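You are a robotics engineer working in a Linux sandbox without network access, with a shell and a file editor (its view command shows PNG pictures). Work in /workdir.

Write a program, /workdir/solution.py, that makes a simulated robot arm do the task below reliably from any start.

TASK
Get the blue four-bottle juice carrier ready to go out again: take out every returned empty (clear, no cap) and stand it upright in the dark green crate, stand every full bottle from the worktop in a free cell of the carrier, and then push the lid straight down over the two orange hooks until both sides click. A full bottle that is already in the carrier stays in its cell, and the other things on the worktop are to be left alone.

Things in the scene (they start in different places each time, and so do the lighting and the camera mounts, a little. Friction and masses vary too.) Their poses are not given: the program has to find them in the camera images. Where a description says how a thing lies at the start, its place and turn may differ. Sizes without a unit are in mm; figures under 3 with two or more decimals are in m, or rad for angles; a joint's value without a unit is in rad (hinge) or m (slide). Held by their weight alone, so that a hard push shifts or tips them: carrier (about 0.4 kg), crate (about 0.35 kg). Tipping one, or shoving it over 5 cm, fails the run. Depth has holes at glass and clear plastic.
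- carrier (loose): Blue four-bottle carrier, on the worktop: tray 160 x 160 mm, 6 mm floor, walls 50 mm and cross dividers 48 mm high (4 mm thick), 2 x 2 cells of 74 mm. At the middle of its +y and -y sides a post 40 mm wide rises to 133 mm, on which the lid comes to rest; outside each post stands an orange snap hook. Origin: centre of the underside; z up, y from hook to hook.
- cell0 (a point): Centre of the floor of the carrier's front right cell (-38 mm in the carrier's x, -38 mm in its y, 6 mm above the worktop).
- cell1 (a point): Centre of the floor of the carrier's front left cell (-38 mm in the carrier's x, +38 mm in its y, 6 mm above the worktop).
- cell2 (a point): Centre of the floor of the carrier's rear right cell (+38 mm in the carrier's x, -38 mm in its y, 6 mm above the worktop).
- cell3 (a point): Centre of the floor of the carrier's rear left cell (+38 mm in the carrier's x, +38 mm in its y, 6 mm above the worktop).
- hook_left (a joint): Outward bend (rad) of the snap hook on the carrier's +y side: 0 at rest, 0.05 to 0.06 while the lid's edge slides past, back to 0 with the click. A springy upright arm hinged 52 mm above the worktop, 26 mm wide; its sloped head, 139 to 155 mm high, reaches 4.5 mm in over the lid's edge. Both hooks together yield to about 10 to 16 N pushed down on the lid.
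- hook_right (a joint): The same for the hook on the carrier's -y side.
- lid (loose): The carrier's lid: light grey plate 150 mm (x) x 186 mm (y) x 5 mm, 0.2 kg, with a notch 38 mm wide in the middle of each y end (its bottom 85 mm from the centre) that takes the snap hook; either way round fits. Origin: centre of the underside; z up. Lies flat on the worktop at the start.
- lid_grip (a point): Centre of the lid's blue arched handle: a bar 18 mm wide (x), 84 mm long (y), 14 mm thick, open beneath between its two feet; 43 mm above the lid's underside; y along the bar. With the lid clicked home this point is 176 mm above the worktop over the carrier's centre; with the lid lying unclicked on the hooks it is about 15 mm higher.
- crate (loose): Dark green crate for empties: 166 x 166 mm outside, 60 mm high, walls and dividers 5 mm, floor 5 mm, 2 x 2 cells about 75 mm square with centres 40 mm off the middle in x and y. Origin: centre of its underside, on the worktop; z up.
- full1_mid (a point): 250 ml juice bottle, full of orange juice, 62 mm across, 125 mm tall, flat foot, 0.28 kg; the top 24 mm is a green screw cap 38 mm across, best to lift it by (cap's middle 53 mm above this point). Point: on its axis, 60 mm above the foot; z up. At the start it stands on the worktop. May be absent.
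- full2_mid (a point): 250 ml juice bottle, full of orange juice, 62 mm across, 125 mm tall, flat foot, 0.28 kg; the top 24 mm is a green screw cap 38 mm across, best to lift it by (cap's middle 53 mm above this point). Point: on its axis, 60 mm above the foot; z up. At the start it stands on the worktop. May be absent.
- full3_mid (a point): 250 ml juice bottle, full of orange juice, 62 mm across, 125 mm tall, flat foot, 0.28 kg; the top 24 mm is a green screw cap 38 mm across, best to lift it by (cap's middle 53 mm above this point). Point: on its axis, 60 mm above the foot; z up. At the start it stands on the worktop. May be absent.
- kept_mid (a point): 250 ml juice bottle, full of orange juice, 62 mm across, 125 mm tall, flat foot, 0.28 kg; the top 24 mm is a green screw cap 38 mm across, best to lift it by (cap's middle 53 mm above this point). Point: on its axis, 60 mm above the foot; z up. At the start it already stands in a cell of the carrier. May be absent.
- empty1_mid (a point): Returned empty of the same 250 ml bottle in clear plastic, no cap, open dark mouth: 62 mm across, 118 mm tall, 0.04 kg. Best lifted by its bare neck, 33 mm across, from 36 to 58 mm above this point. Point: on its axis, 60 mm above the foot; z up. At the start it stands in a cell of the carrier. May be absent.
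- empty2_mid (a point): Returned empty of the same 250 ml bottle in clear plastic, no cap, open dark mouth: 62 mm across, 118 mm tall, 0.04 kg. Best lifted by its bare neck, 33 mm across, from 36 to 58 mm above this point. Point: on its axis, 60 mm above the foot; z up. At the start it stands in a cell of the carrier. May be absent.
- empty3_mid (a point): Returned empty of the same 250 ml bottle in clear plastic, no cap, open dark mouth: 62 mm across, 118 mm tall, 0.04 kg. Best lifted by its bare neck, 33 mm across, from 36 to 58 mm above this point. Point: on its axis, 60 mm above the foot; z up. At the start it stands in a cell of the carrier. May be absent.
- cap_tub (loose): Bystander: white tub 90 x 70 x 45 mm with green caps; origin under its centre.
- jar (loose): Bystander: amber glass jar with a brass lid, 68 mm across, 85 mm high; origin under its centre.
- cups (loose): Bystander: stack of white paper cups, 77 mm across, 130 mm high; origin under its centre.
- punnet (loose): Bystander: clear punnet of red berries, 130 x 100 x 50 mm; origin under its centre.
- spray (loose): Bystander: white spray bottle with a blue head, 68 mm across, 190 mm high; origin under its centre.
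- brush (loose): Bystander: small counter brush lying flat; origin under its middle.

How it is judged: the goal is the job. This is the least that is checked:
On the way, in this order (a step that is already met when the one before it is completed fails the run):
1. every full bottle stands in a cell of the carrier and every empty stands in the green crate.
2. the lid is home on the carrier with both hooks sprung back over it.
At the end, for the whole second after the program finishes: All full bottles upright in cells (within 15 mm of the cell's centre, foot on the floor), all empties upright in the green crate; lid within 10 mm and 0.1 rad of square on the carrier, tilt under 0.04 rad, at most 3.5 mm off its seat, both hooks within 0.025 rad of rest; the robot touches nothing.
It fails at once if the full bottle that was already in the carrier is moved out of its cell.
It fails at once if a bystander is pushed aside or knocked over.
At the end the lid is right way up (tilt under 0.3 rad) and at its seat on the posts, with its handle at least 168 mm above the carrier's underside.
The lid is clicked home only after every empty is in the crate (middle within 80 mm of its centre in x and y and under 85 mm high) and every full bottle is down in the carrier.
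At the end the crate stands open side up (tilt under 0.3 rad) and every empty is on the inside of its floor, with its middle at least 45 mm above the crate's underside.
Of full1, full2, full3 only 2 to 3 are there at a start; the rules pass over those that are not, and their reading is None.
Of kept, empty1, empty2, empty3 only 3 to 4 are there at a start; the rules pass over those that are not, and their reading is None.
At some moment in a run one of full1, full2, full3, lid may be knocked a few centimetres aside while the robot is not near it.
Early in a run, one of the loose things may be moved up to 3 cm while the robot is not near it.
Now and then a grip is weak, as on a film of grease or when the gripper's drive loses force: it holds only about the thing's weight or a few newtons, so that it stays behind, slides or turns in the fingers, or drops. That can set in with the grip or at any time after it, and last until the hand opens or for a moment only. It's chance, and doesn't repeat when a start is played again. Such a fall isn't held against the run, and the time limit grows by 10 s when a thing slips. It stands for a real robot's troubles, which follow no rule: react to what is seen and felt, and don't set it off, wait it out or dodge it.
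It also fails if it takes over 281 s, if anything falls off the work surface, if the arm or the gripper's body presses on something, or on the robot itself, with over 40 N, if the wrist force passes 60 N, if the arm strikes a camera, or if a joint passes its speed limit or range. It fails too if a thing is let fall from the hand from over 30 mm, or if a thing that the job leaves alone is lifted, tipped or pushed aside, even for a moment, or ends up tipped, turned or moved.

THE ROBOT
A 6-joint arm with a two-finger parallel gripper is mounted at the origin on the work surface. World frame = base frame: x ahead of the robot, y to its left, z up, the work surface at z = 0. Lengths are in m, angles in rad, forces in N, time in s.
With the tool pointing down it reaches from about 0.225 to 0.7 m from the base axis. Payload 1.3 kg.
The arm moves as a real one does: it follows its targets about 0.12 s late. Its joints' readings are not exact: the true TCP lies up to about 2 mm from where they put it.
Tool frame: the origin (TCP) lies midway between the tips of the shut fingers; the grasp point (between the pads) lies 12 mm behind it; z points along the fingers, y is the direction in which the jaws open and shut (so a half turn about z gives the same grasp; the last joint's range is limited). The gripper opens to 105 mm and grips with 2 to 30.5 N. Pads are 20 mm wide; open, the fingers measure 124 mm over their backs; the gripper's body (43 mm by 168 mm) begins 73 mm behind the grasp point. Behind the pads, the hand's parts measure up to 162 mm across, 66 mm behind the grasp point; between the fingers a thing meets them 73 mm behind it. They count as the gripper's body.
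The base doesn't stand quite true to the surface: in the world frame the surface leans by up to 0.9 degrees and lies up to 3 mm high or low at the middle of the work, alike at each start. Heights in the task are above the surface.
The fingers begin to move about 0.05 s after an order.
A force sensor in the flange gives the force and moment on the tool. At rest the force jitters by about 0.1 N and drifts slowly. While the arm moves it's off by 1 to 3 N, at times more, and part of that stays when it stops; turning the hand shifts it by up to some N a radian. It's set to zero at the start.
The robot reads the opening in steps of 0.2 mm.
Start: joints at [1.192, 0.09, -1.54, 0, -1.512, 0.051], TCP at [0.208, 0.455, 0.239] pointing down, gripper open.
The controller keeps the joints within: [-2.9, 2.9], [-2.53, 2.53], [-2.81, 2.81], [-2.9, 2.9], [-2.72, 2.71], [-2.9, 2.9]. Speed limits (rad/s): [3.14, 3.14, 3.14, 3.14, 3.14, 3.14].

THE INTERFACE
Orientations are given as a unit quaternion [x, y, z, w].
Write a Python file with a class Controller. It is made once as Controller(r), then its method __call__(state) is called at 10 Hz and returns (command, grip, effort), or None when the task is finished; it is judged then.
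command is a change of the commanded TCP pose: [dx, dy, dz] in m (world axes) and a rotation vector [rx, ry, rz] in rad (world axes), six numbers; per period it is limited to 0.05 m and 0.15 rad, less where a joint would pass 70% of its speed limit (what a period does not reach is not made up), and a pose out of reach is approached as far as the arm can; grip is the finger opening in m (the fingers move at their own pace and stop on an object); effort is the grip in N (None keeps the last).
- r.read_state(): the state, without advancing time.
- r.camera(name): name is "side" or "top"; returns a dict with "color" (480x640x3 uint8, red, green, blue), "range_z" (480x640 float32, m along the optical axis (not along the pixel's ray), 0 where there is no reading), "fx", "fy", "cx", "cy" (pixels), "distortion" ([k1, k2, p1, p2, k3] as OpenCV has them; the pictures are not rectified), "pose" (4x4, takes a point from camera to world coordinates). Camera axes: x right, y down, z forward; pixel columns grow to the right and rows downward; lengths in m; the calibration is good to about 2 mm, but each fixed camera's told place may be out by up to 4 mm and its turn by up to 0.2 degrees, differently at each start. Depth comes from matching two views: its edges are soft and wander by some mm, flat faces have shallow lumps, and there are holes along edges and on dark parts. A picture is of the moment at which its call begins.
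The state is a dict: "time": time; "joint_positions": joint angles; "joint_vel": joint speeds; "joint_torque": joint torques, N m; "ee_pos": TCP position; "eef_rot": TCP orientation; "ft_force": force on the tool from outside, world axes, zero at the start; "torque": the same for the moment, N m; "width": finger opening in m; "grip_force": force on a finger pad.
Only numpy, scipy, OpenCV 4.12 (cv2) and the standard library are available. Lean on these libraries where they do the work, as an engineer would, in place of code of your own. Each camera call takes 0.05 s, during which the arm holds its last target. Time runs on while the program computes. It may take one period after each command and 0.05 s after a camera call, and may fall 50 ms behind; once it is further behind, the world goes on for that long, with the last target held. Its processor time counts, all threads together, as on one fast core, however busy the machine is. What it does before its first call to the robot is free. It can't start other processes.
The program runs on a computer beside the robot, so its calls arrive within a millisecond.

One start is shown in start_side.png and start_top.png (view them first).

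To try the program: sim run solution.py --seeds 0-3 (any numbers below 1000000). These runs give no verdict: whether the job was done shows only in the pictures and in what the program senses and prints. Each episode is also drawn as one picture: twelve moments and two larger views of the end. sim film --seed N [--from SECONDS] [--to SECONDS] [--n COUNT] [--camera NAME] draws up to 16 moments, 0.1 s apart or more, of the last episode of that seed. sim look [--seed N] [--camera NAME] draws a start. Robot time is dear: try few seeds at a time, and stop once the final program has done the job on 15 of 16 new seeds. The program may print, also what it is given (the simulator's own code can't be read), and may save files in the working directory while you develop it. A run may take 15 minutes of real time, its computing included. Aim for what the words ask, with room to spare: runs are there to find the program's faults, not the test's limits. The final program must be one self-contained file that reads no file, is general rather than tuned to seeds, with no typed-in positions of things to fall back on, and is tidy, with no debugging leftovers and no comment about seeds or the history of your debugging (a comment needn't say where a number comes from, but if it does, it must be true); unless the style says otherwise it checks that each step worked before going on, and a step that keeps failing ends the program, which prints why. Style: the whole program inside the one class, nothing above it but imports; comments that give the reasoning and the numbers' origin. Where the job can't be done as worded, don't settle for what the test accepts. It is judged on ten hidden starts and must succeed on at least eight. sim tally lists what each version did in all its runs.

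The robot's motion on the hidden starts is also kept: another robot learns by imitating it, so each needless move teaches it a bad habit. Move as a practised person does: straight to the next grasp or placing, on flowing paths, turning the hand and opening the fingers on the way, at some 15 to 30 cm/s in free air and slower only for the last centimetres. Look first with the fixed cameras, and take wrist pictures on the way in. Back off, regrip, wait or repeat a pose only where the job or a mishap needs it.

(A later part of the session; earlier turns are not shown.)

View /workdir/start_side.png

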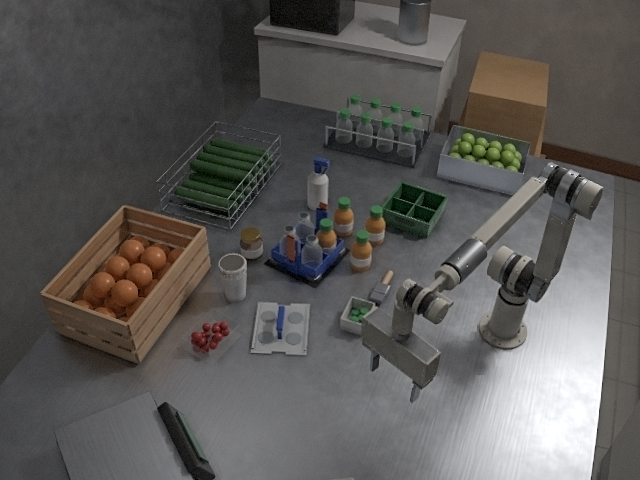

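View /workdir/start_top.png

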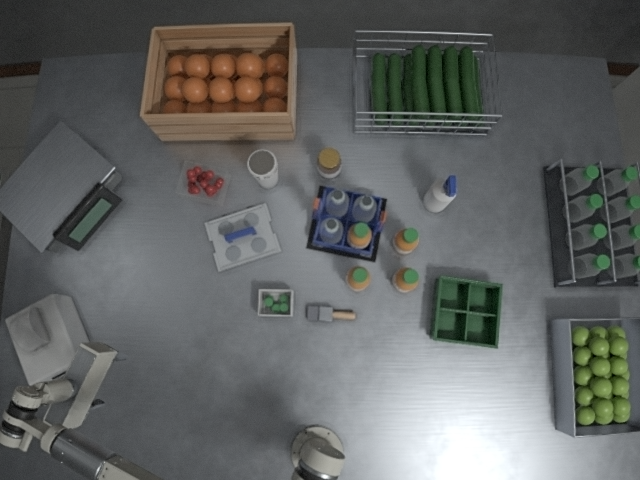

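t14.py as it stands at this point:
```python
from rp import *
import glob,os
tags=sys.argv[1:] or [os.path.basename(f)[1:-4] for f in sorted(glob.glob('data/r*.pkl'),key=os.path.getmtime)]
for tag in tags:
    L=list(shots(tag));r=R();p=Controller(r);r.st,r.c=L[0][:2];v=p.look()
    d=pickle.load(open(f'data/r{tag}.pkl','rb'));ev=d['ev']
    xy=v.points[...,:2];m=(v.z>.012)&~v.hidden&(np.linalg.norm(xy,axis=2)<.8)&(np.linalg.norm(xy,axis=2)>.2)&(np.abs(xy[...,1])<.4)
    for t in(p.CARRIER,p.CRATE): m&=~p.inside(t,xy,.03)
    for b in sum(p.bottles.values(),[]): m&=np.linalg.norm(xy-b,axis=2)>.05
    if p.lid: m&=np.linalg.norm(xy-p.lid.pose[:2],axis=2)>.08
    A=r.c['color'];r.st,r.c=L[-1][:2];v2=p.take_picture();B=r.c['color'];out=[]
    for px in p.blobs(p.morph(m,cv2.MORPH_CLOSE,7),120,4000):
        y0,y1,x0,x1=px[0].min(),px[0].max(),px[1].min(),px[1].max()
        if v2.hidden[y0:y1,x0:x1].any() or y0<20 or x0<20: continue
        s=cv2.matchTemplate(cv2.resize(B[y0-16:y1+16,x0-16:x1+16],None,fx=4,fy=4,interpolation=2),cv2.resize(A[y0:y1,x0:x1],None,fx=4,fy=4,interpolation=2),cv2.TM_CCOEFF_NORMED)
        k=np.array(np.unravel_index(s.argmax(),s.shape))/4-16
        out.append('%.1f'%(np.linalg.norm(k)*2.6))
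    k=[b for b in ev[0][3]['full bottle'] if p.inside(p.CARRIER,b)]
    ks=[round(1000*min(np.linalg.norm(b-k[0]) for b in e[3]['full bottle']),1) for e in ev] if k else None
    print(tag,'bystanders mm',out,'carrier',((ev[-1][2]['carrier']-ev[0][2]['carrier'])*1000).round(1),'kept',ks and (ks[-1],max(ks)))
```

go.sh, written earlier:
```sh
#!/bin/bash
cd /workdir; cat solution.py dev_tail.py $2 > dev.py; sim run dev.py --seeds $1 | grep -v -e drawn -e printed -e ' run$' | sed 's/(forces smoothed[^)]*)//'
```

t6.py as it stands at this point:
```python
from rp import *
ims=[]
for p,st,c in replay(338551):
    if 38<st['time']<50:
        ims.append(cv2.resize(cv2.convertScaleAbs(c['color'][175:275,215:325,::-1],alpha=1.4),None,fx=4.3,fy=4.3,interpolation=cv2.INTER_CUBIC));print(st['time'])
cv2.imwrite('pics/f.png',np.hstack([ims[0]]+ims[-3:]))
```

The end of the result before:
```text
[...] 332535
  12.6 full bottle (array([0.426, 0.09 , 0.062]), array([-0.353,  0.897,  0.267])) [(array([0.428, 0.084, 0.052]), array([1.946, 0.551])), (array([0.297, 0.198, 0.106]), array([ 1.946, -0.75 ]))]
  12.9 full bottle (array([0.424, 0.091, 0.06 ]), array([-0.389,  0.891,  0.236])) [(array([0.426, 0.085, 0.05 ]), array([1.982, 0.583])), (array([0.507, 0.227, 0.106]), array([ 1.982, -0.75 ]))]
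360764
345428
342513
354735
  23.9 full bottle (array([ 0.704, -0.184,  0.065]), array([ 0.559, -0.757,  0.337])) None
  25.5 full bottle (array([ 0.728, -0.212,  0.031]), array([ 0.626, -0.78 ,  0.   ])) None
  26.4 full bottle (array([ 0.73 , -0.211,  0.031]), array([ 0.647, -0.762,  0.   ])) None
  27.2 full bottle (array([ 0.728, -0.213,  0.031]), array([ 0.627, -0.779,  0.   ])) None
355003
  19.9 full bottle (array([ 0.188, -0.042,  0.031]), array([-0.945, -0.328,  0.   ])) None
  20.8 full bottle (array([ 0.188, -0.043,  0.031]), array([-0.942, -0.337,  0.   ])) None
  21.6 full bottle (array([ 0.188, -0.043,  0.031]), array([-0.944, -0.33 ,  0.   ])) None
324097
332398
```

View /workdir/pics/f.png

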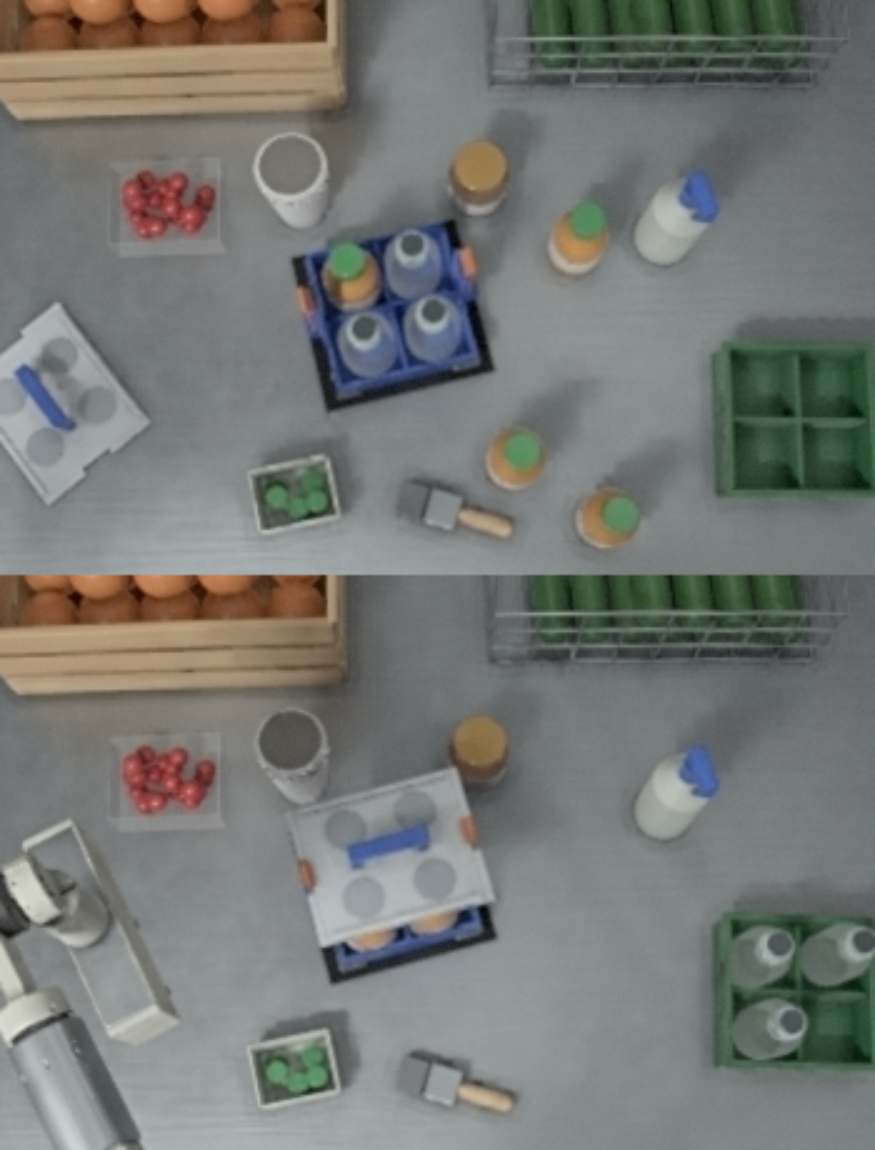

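```bash
cd /workdir && cat > inj5.py <<'E'
    dropped=0;dt=0
    def lost_grip(s):
        if s.held and not s.dropped:
            if s.held.kind is s.LID and np.linalg.norm(s.tcp()[:2]-s.held.seen[:2])>.04:
                s.dropped=1;s.opening=.03;s.note('DEV drop lid')
        elif s.dropped==1:
            s.dt+=1
            if s.dt==2: s.opening=0.;s.dropped=2
        return super().lost_grip()
E
./go.sh 30-31 inj5.py
```

```text
seed 30: ran (60.29 s, 0.64 s of it while the program computed)
  peaks : {'wrist_N': 22.86, 'joint_speed': 0.24}
    3.7 s: DEV weak empty 2.5 at [0.6   0.105 0.108]
    3.7 s: weak grip on the empty (2 N): gripping it anew
    10.1 s: DEV empty moved 5 tcp dist 0.25
    10.8 s: DEV weak empty 3.0 at [0.676 0.107 0.131]
    10.8 s: weak grip on the empty (3 N): gripping it anew
    13.0 s: DEV weak empty 5.9 at [0.655 0.14  0.29 ]
    46.9 s: DEV drop lid
    47.2 s: DEV weak lid 0.0 at [ 0.498 -0.322  0.163]
    47.3 s: the lid slipped from the hand
    58.4 s: the bottles are in place and the lid is home
    tag 337301 looks 48 cpu max 0.143 sd [1.4 2.7] e [-3.7 -0.1]->[ 2.8 -1.3]; f [-0.2 -1.1]->[ 2.9 -1.3]; f [-1.1 -0.5]->[ 3.2 -1.5]; f [-1.3 -1. ]->[ 3.4 -1.6]
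seed 31: ran (55.48 s, 0.68 s of it while the program computed)
  peaks : {'wrist_N': 25.36, 'joint_speed': 0.26}
    5.0 s: DEV weak empty 3.1 at [ 0.485 -0.073  0.281]
    9.1 s: DEV empty moved 6 tcp dist 0.16
    16.9 s: DEV full bottle moved 4 tcp dist 0.19
    35.0 s: DEV weak full bottle 19.9 at [ 0.649 -0.087  0.103]
    35.0 s: weak grip on the full bottle (20 N): gripping it anew
    43.4 s: DEV drop lid
    43.7 s: DEV weak lid 0.0 at [0.479 0.215 0.221]
    43.8 s: the lid slipped from the hand
    53.5 s: the bottles are in place and the lid is home
    tag 333256 looks 43 cpu max 0.154 sd [1.3 1.9] e [ 6.2 -1.2]->[-3.9  1.8]; f [-3.9  1.4]->[-2.2  1. ]; e [1.1 0.7]->[-2.4  1. ]; f [ 0.9 -0.8]->[-2.6  1.2]; e [ 1.6 -0.2]->[-2.6  1.2]
```

```bash
cd /workdir && sim tally | tail -2; python3 t14.py 337301 333256; sim run solution.py --seeds 100-103; sim tally | tail -2; ls -t pics | head -6
```

```text
version 13, dev.py: 2 runs, on seeds 30-31; peak wrist force 25 N, highest fall 95 mm, largest shift of a thing to be left alone 1 mm
The program as it stands hasn't run.
337301 bystanders mm ['0.0', '0.0', '0.0', '0.0', '0.0', '0.0'] carrier [-3.5  0.9  7.6] kept None
333256 bystanders mm ['0.0', '0.0', '0.0', '0.0', '1.5', '0.0'] carrier [-0.5 -0.8  7.2] kept (np.float64(0.2), np.float64(0.4))
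seed 100: ran (37.68 s, 0.07 s of it while the program computed)
  peaks (forces smoothed over 0.04 s; joint_speed as a share of its limit): {'wrist_N': 23.69, 'joint_speed': 0.2}
  printed:
    36.3 s: the bottles are in place and the lid is home
seed 101: ran (35.62 s, 0.07 s of it while the program computed)
  peaks (forces smoothed over 0.04 s; joint_speed as a share of its limit): {'wrist_N': 26.65, 'joint_speed': 0.3}
  printed:
    34.3 s: the bottles are in place and the lid is home
seed 102: ran (44.07 s, 0.07 s of it while the program computed)
  peaks (forces smoothed over 0.04 s; joint_speed as a share of its limit): {'wrist_N': 23.78, 'joint_speed': 0.25}
  printed:
    42.7 s: the bottles are in place and the lid is home
seed 103: ran (46.18 s, 0.07 s of it while the program computed)
  peaks (forces smoothed over 0.04 s; joint_speed as a share of its limit): {'wrist_N': 23.84, 'joint_speed': 0.28}
  printed:
    9.8 s: weak grip on the empty (14 N): gripping it anew
    44.8 s: the bottles are in place and the lid is home
seed 100 drawn, picture: /workdir/pics/film_106_100.png
seed 101 drawn, picture: /workdir/pics/film_106_101.png
seed 102 drawn, picture: /workdir/pics/film_106_102.png
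seed 103 drawn, picture: /workdir/pics/film_106_103.png
4 run
version 13, dev.py: 2 runs, on seeds 30-31; peak wrist force 25 N, highest fall 95 mm, largest shift of a thing to be left alone 1 mm
version 14, solution.py as it stands: 4 runs, on seeds 100-103; peak wrist force 27 N, highest fall 0 mm, largest shift of a thing to be left alone 3 mm
film_106_103.png
film_106_102.png
film_106_101.png
film_106_100.png
film_102_31.png
film_102_30.png
```

View /workdir/pics/film_106_100.png

```bash
cd /workdir && cat > ends.py <<'E'
import sys,glob,cv2,numpy as np,os
rows=[]
for s in sys.argv[1:]:
    f=max(glob.glob(f'pics/film_*_{s}.png'),key=os.path.getmtime);im=cv2.imread(f)
    z=lambda a:cv2.resize(a,(int(a.shape[1]*400/a.shape[0]),400),interpolation=cv2.INTER_CUBIC)
    r=np.hstack([z(im[60:200,70:250]),z(im[770:1010,90:470]),z(im[780:1070,730:1060])]);cv2.putText(r,s,(5,30),0,1,(0,255,255),2);rows.append(r)
cv2.imwrite('pics/f.png',np.vstack(rows))
E
python3 ends.py 100 101 102 103
```

View /workdir/pics/f.png

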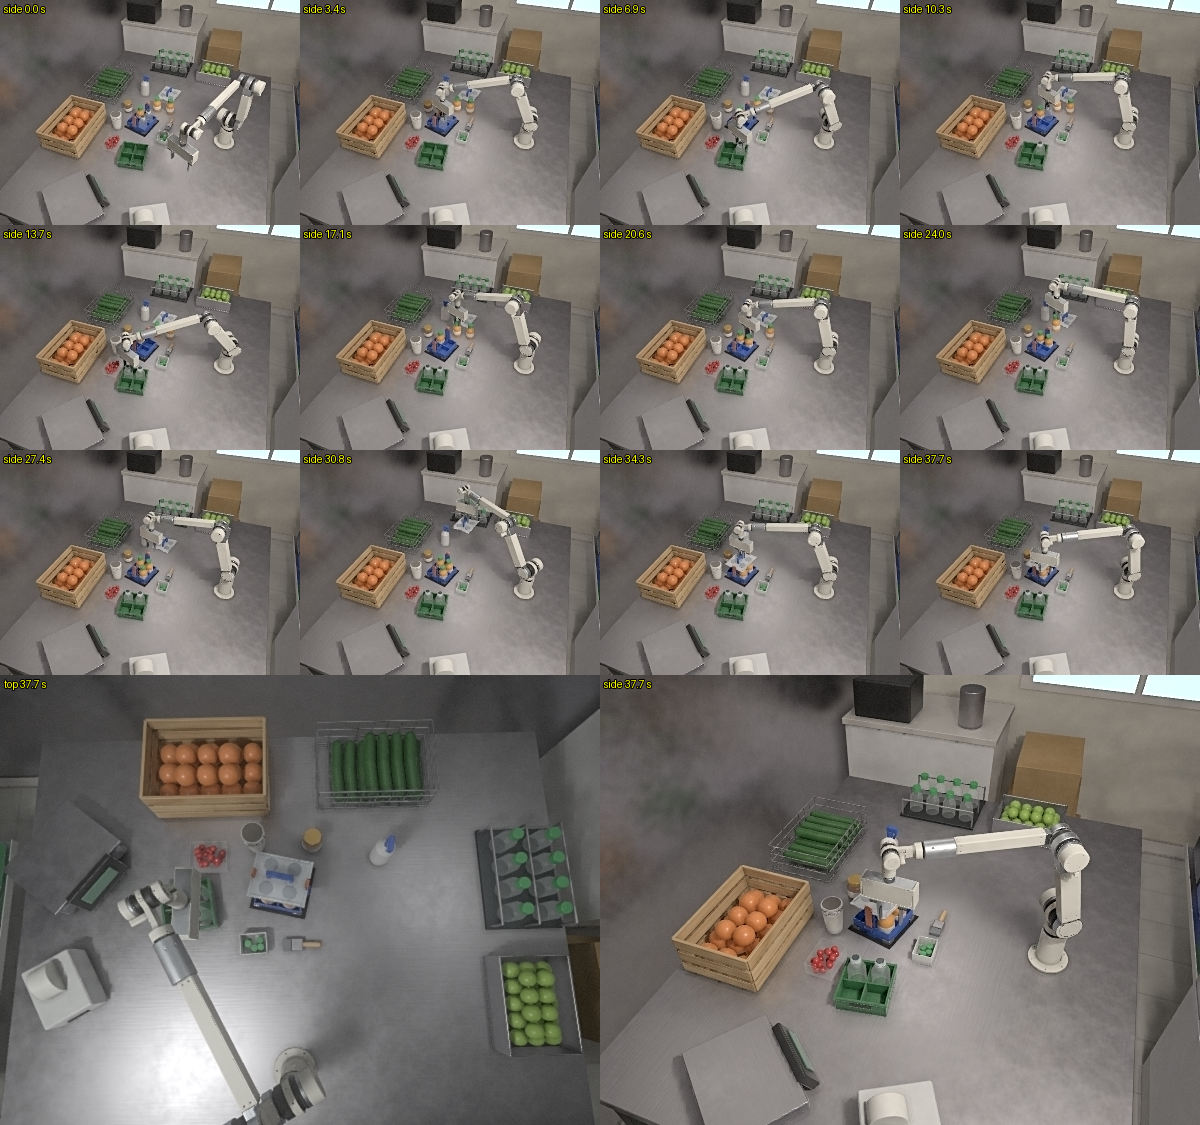

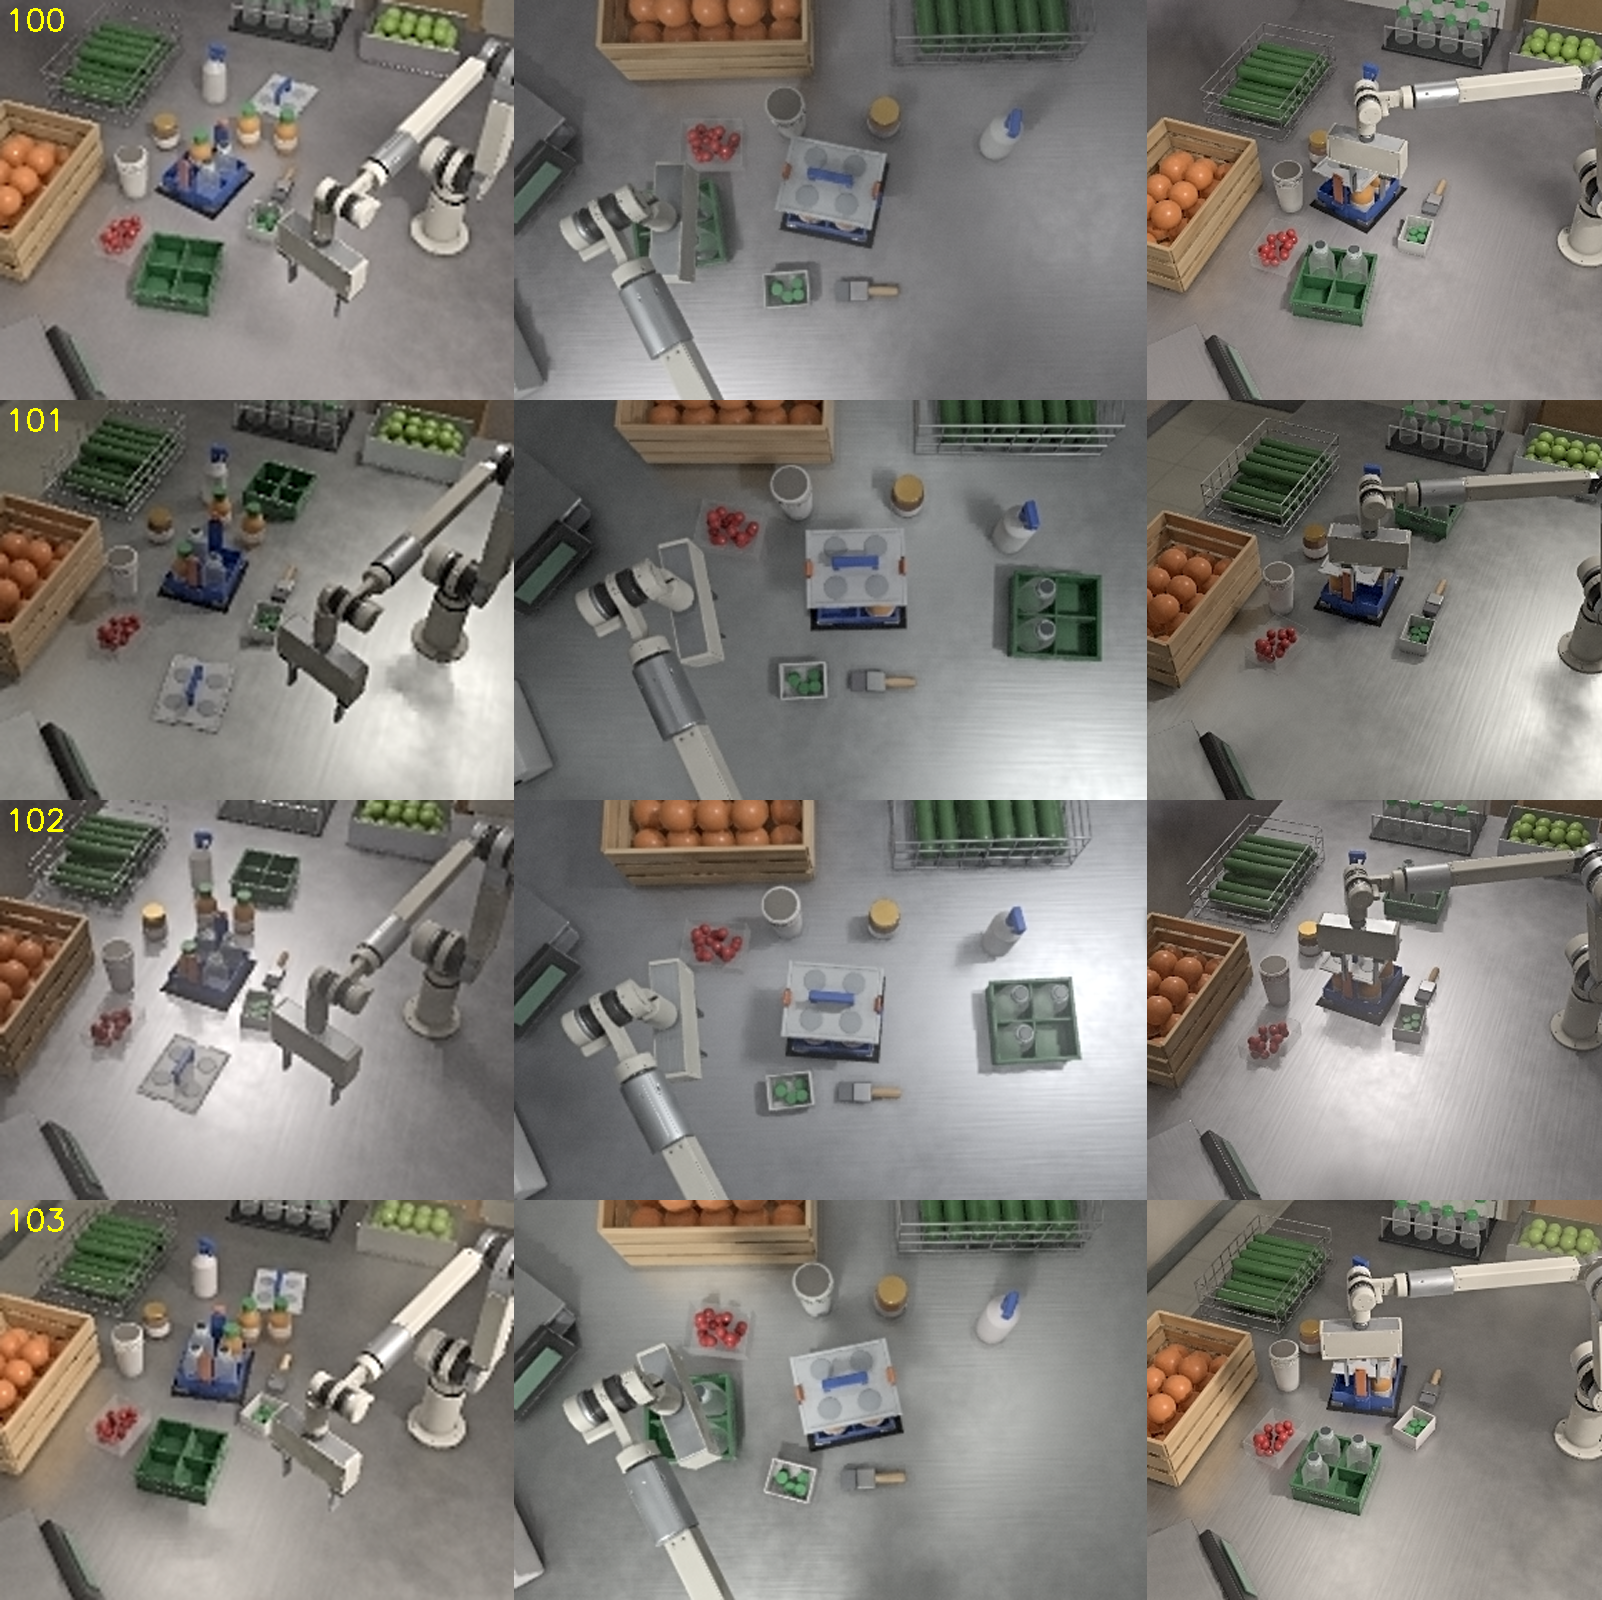

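```bash
cd /workdir && sim run solution.py --seeds 104-107 | grep -v -e drawn -e printed| sed 's/(forces smoothed[^)]*)//'; sim tally | tail -1; python3 ends.py 104 105 106 107
```

View /workdir/pics/f.png

```text
seed 104: ran (51.52 s, 0.07 s of it while the program computed)
  peaks : {'wrist_N': 26.12, 'joint_speed': 0.21}
    16.4 s: weak grip on the empty (8 N): gripping it anew
    50.2 s: the bottles are in place and the lid is home
seed 105: ran (44.58 s, 0.08 s of it while the program computed)
  peaks : {'wrist_N': 24.83, 'joint_speed': 0.36}
    43.2 s: the bottles are in place and the lid is home
seed 106: ran (43.98 s, 0.08 s of it while the program computed)
  peaks : {'wrist_N': 25.18, 'joint_speed': 0.21}
    42.6 s: the bottles are in place and the lid is home
seed 107: ran (44.08 s, 0.07 s of it while the program computed)
  peaks : {'wrist_N': 24.71, 'joint_speed': 0.36}
    35.7 s: weak grip on the lid (7 N): gripping it anew
    42.7 s: the bottles are in place and the lid is home
4 run
version 14, solution.py as it stands: 8 runs, on seeds 100-107; peak wrist force 27 N, highest fall 0 mm, largest shift of a thing to be left alone 3 mm
```

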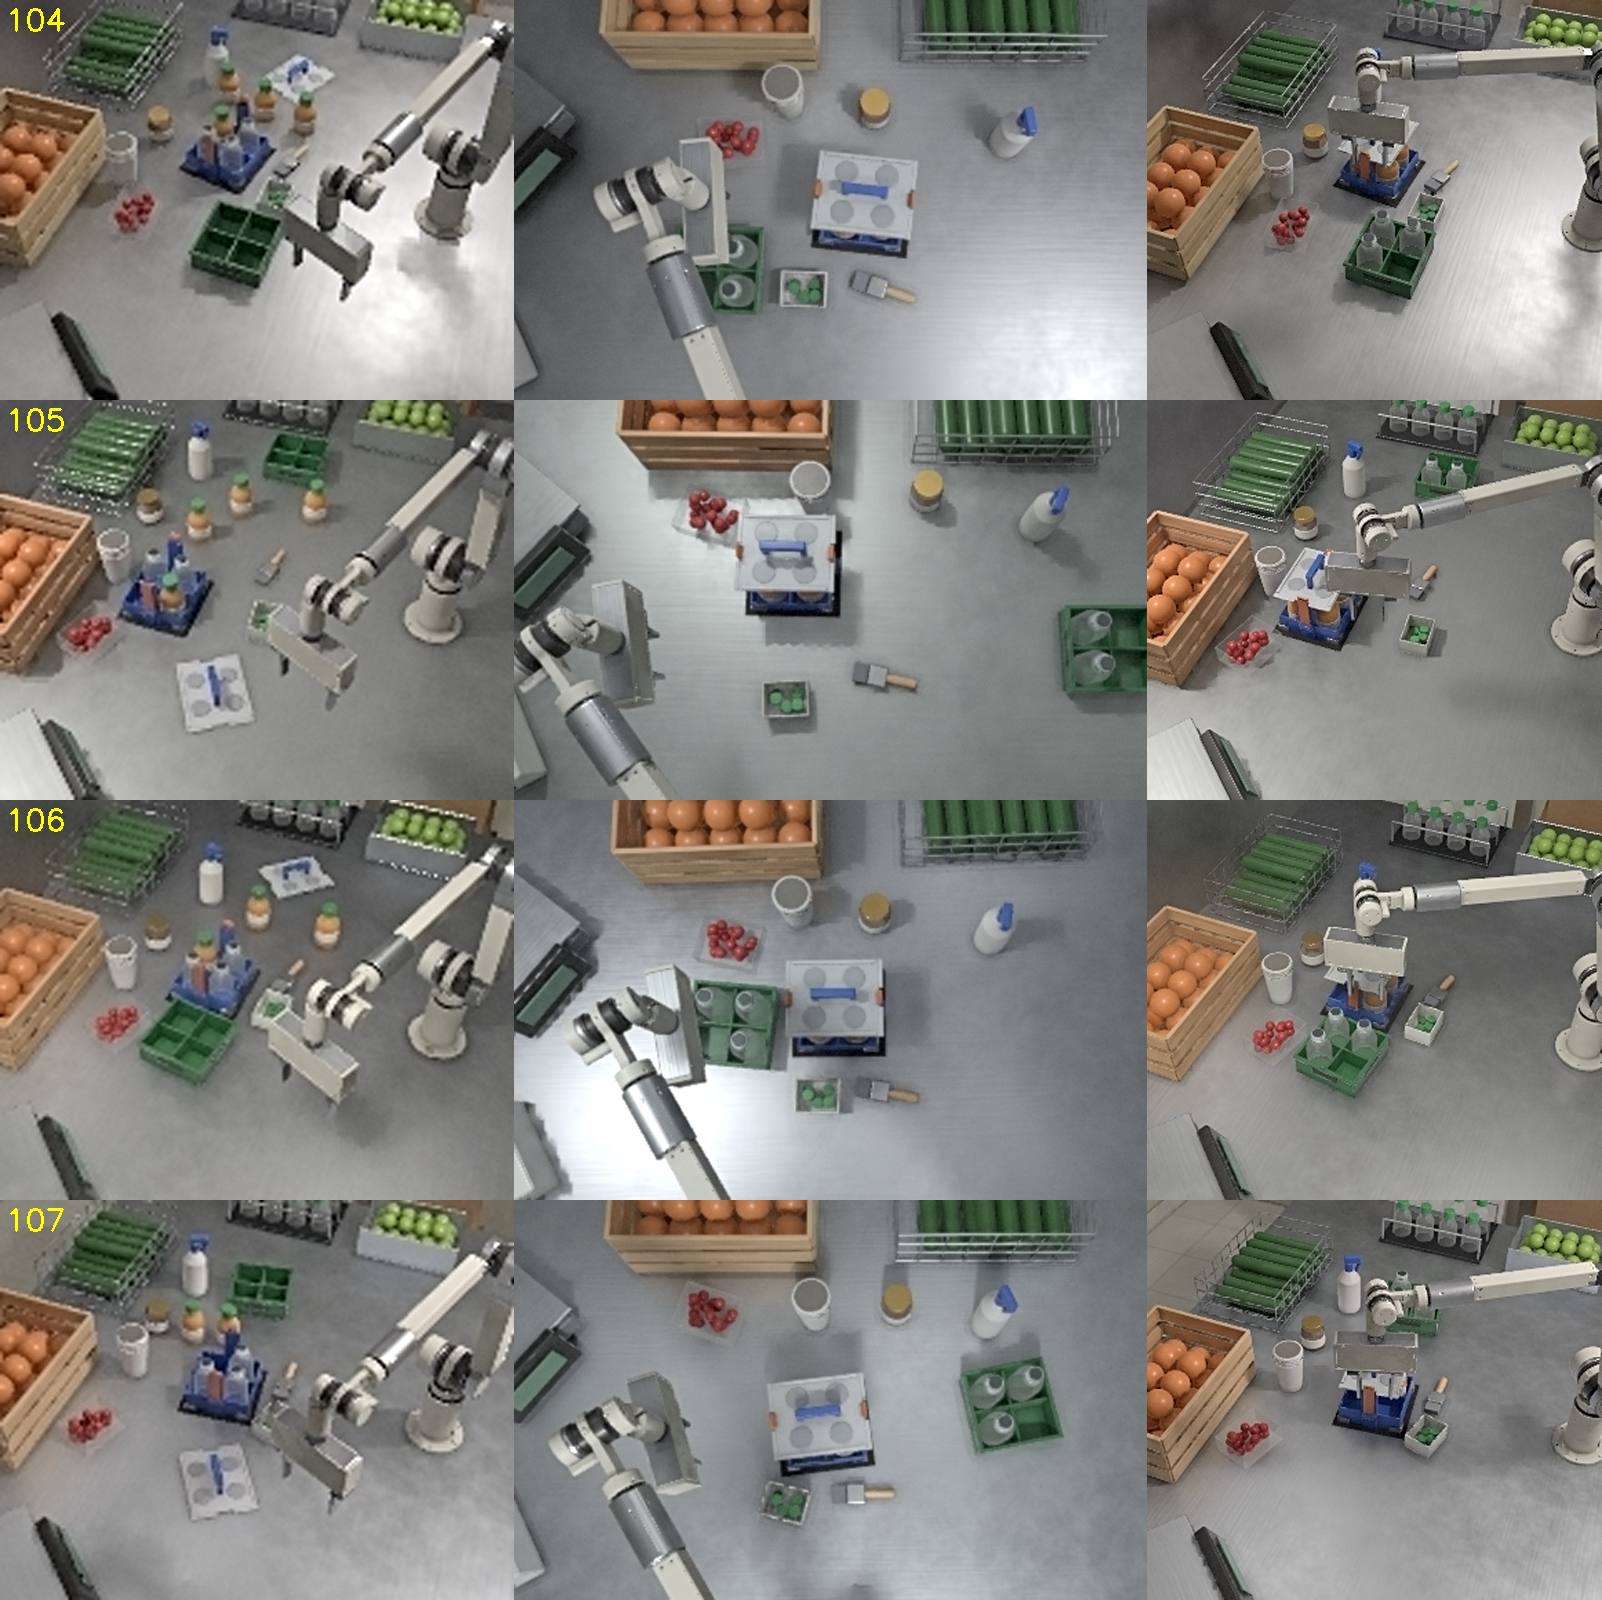

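```bash
cd /workdir && sim run solution.py --seeds 108-111 | grep -v -e drawn -e printed| sed 's/(forces smoothed[^)]*)//'; sim tally | tail -1; python3 ends.py 108 109 110 111
```

View /workdir/pics/f.png

```text
seed 108: ran (50.33 s, 0.08 s of it while the program computed)
  peaks : {'wrist_N': 22.11, 'joint_speed': 0.43}
    49.0 s: the bottles are in place and the lid is home
seed 109: ran (47.23 s, 0.08 s of it while the program computed)
  peaks : {'wrist_N': 25.03, 'joint_speed': 0.3}
    45.9 s: the bottles are in place and the lid is home
seed 110: ran (49.83 s, 0.07 s of it while the program computed)
  peaks : {'wrist_N': 25.86, 'joint_speed': 0.43}
    48.5 s: the bottles are in place and the lid is home
seed 111: ran (45.68 s, 0.08 s of it while the program computed)
  peaks : {'wrist_N': 23.15, 'joint_speed': 0.28}
    44.3 s: the bottles are in place and the lid is home
4 run
version 14, solution.py as it stands: 12 runs, on seeds 100-111; peak wrist force 27 N, highest fall 0 mm, largest shift of a thing to be left alone 5 mm
```

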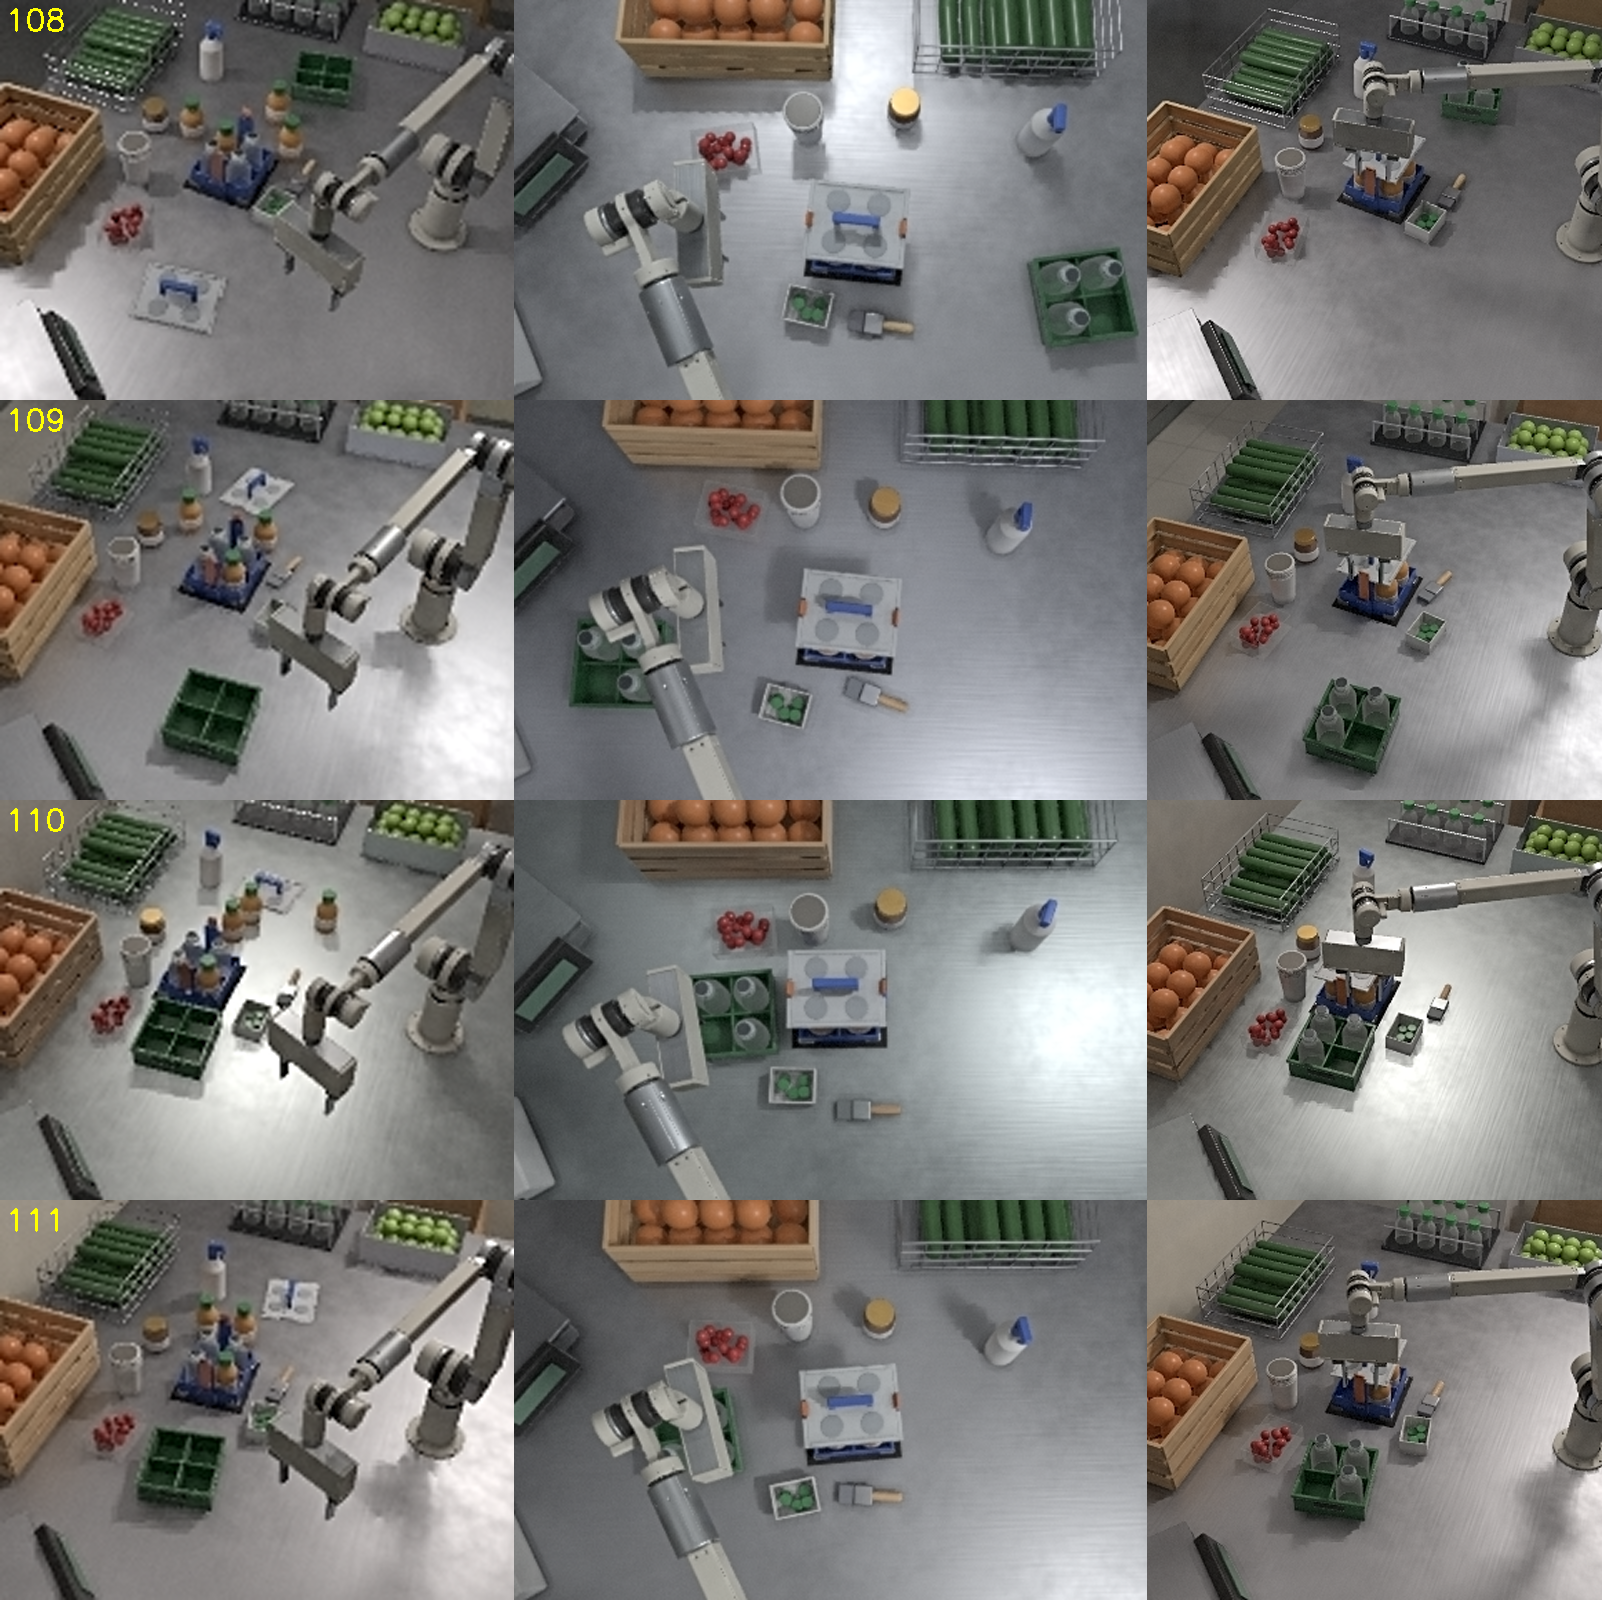

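```bash
cd /workdir && sim run solution.py --seeds 112-115 | grep -v -e drawn -e printed| sed 's/(forces smoothed[^)]*)//'; sim tally | tail -1; python3 ends.py 112 113 114 115
```

View /workdir/pics/f.png

```text
seed 112: ran (53.18 s, 0.08 s of it while the program computed)
  peaks : {'wrist_N': 25.18, 'joint_speed': 0.22}
    51.8 s: the bottles are in place and the lid is home
seed 113: ran (48.1 s, 0.1 s of it while the program computed)
  peaks : {'wrist_N': 25.82, 'joint_speed': 0.22}
    46.8 s: the bottles are in place and the lid is home
seed 114: ran (38.58 s, 0.07 s of it while the program computed)
  peaks : {'wrist_N': 23.68, 'joint_speed': 0.37}
    37.2 s: the bottles are in place and the lid is home
seed 115: ran (44.94 s, 0.09 s of it while the program computed)
  peaks : {'wrist_N': 27.03, 'joint_speed': 0.25}
    43.6 s: the bottles are in place and the lid is home
4 run
version 14, solution.py as it stands: 16 runs, on seeds 100-115; peak wrist force 27 N, highest fall 0 mm, largest shift of a thing to be left alone 6 mm
```

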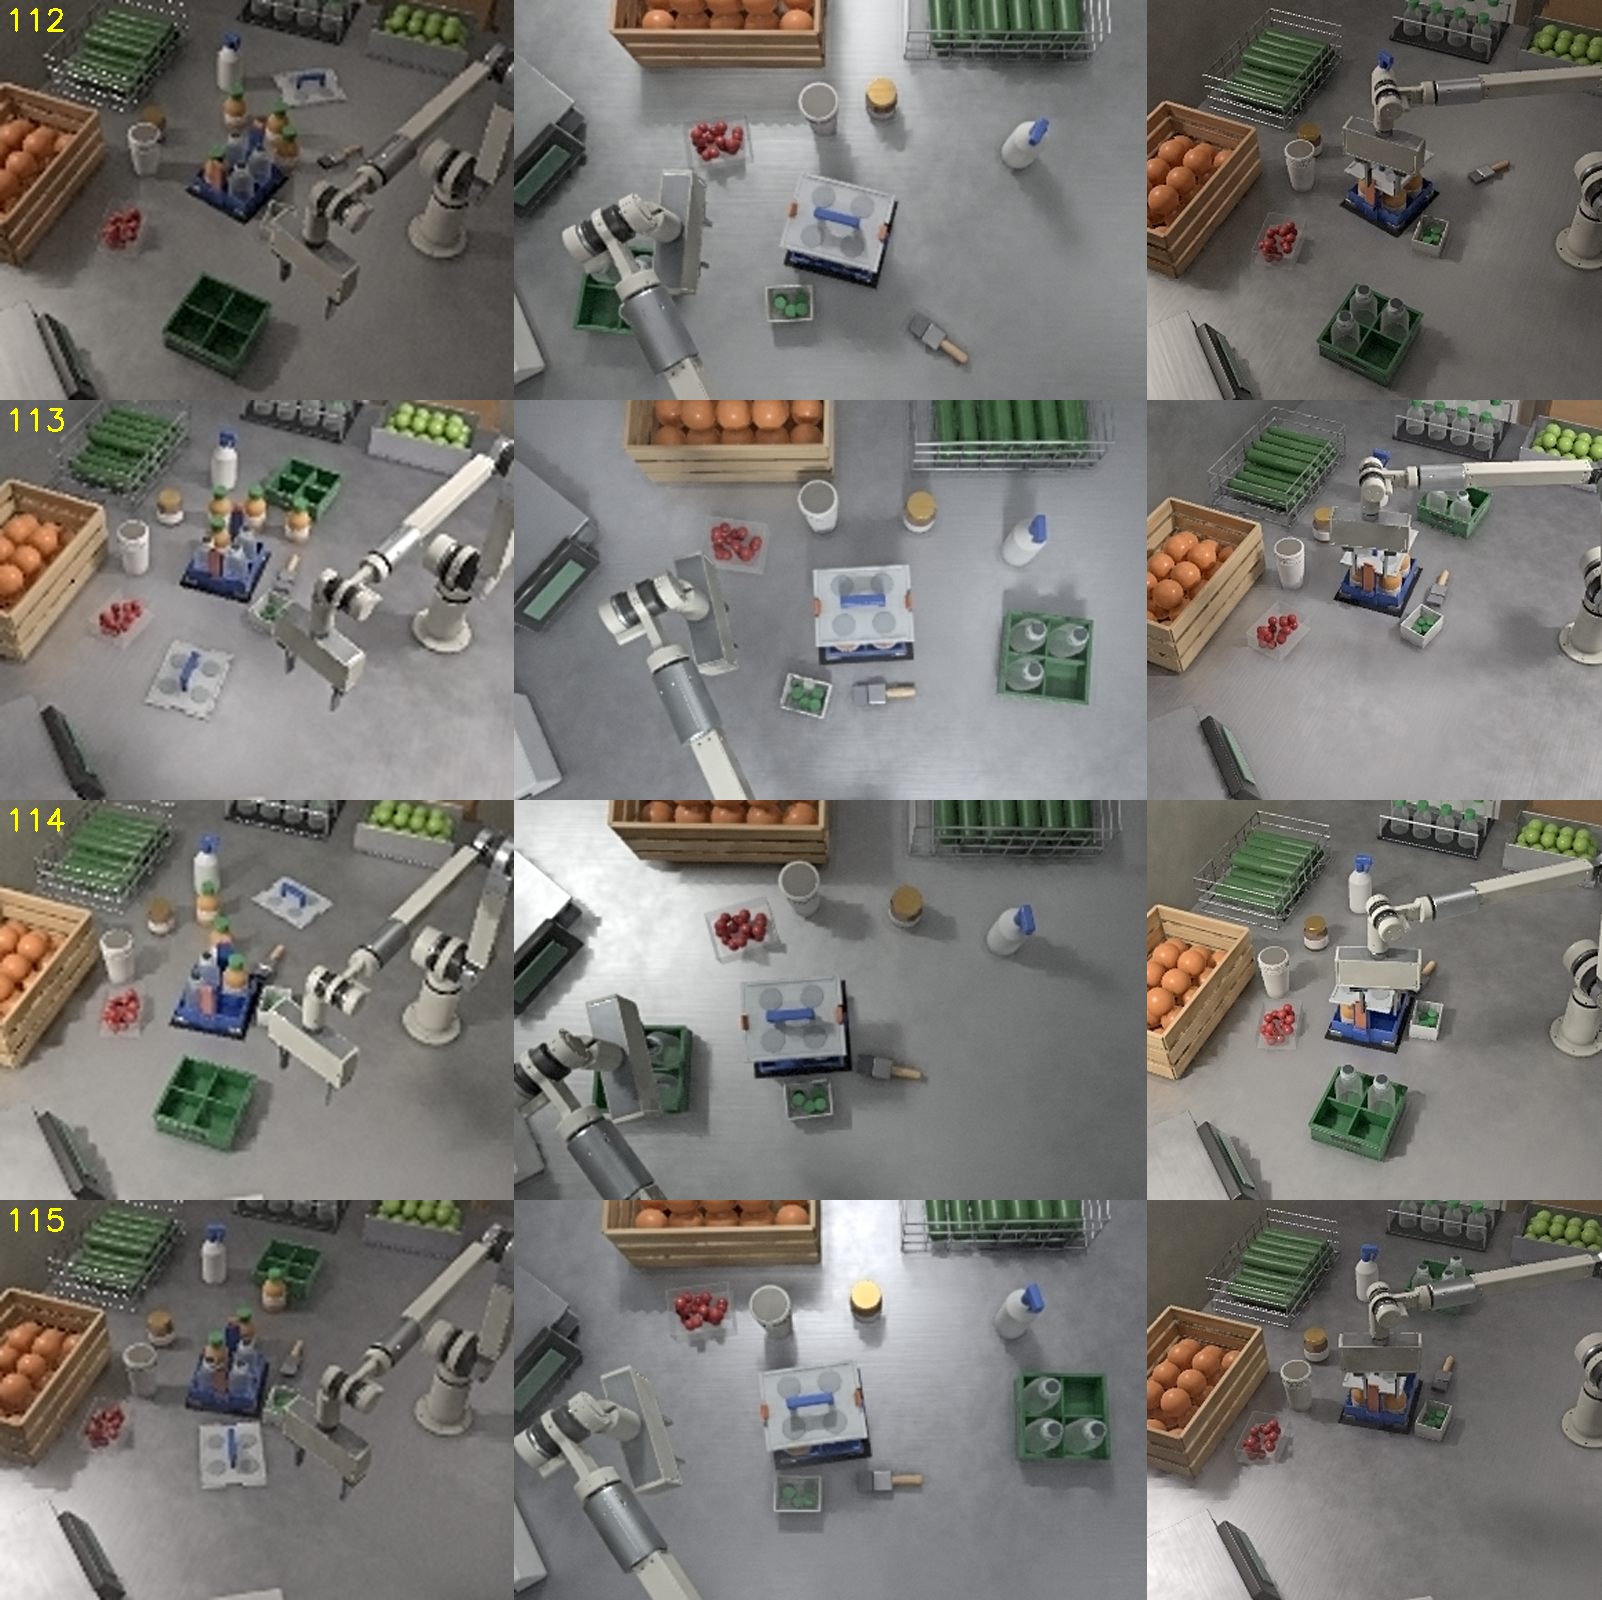

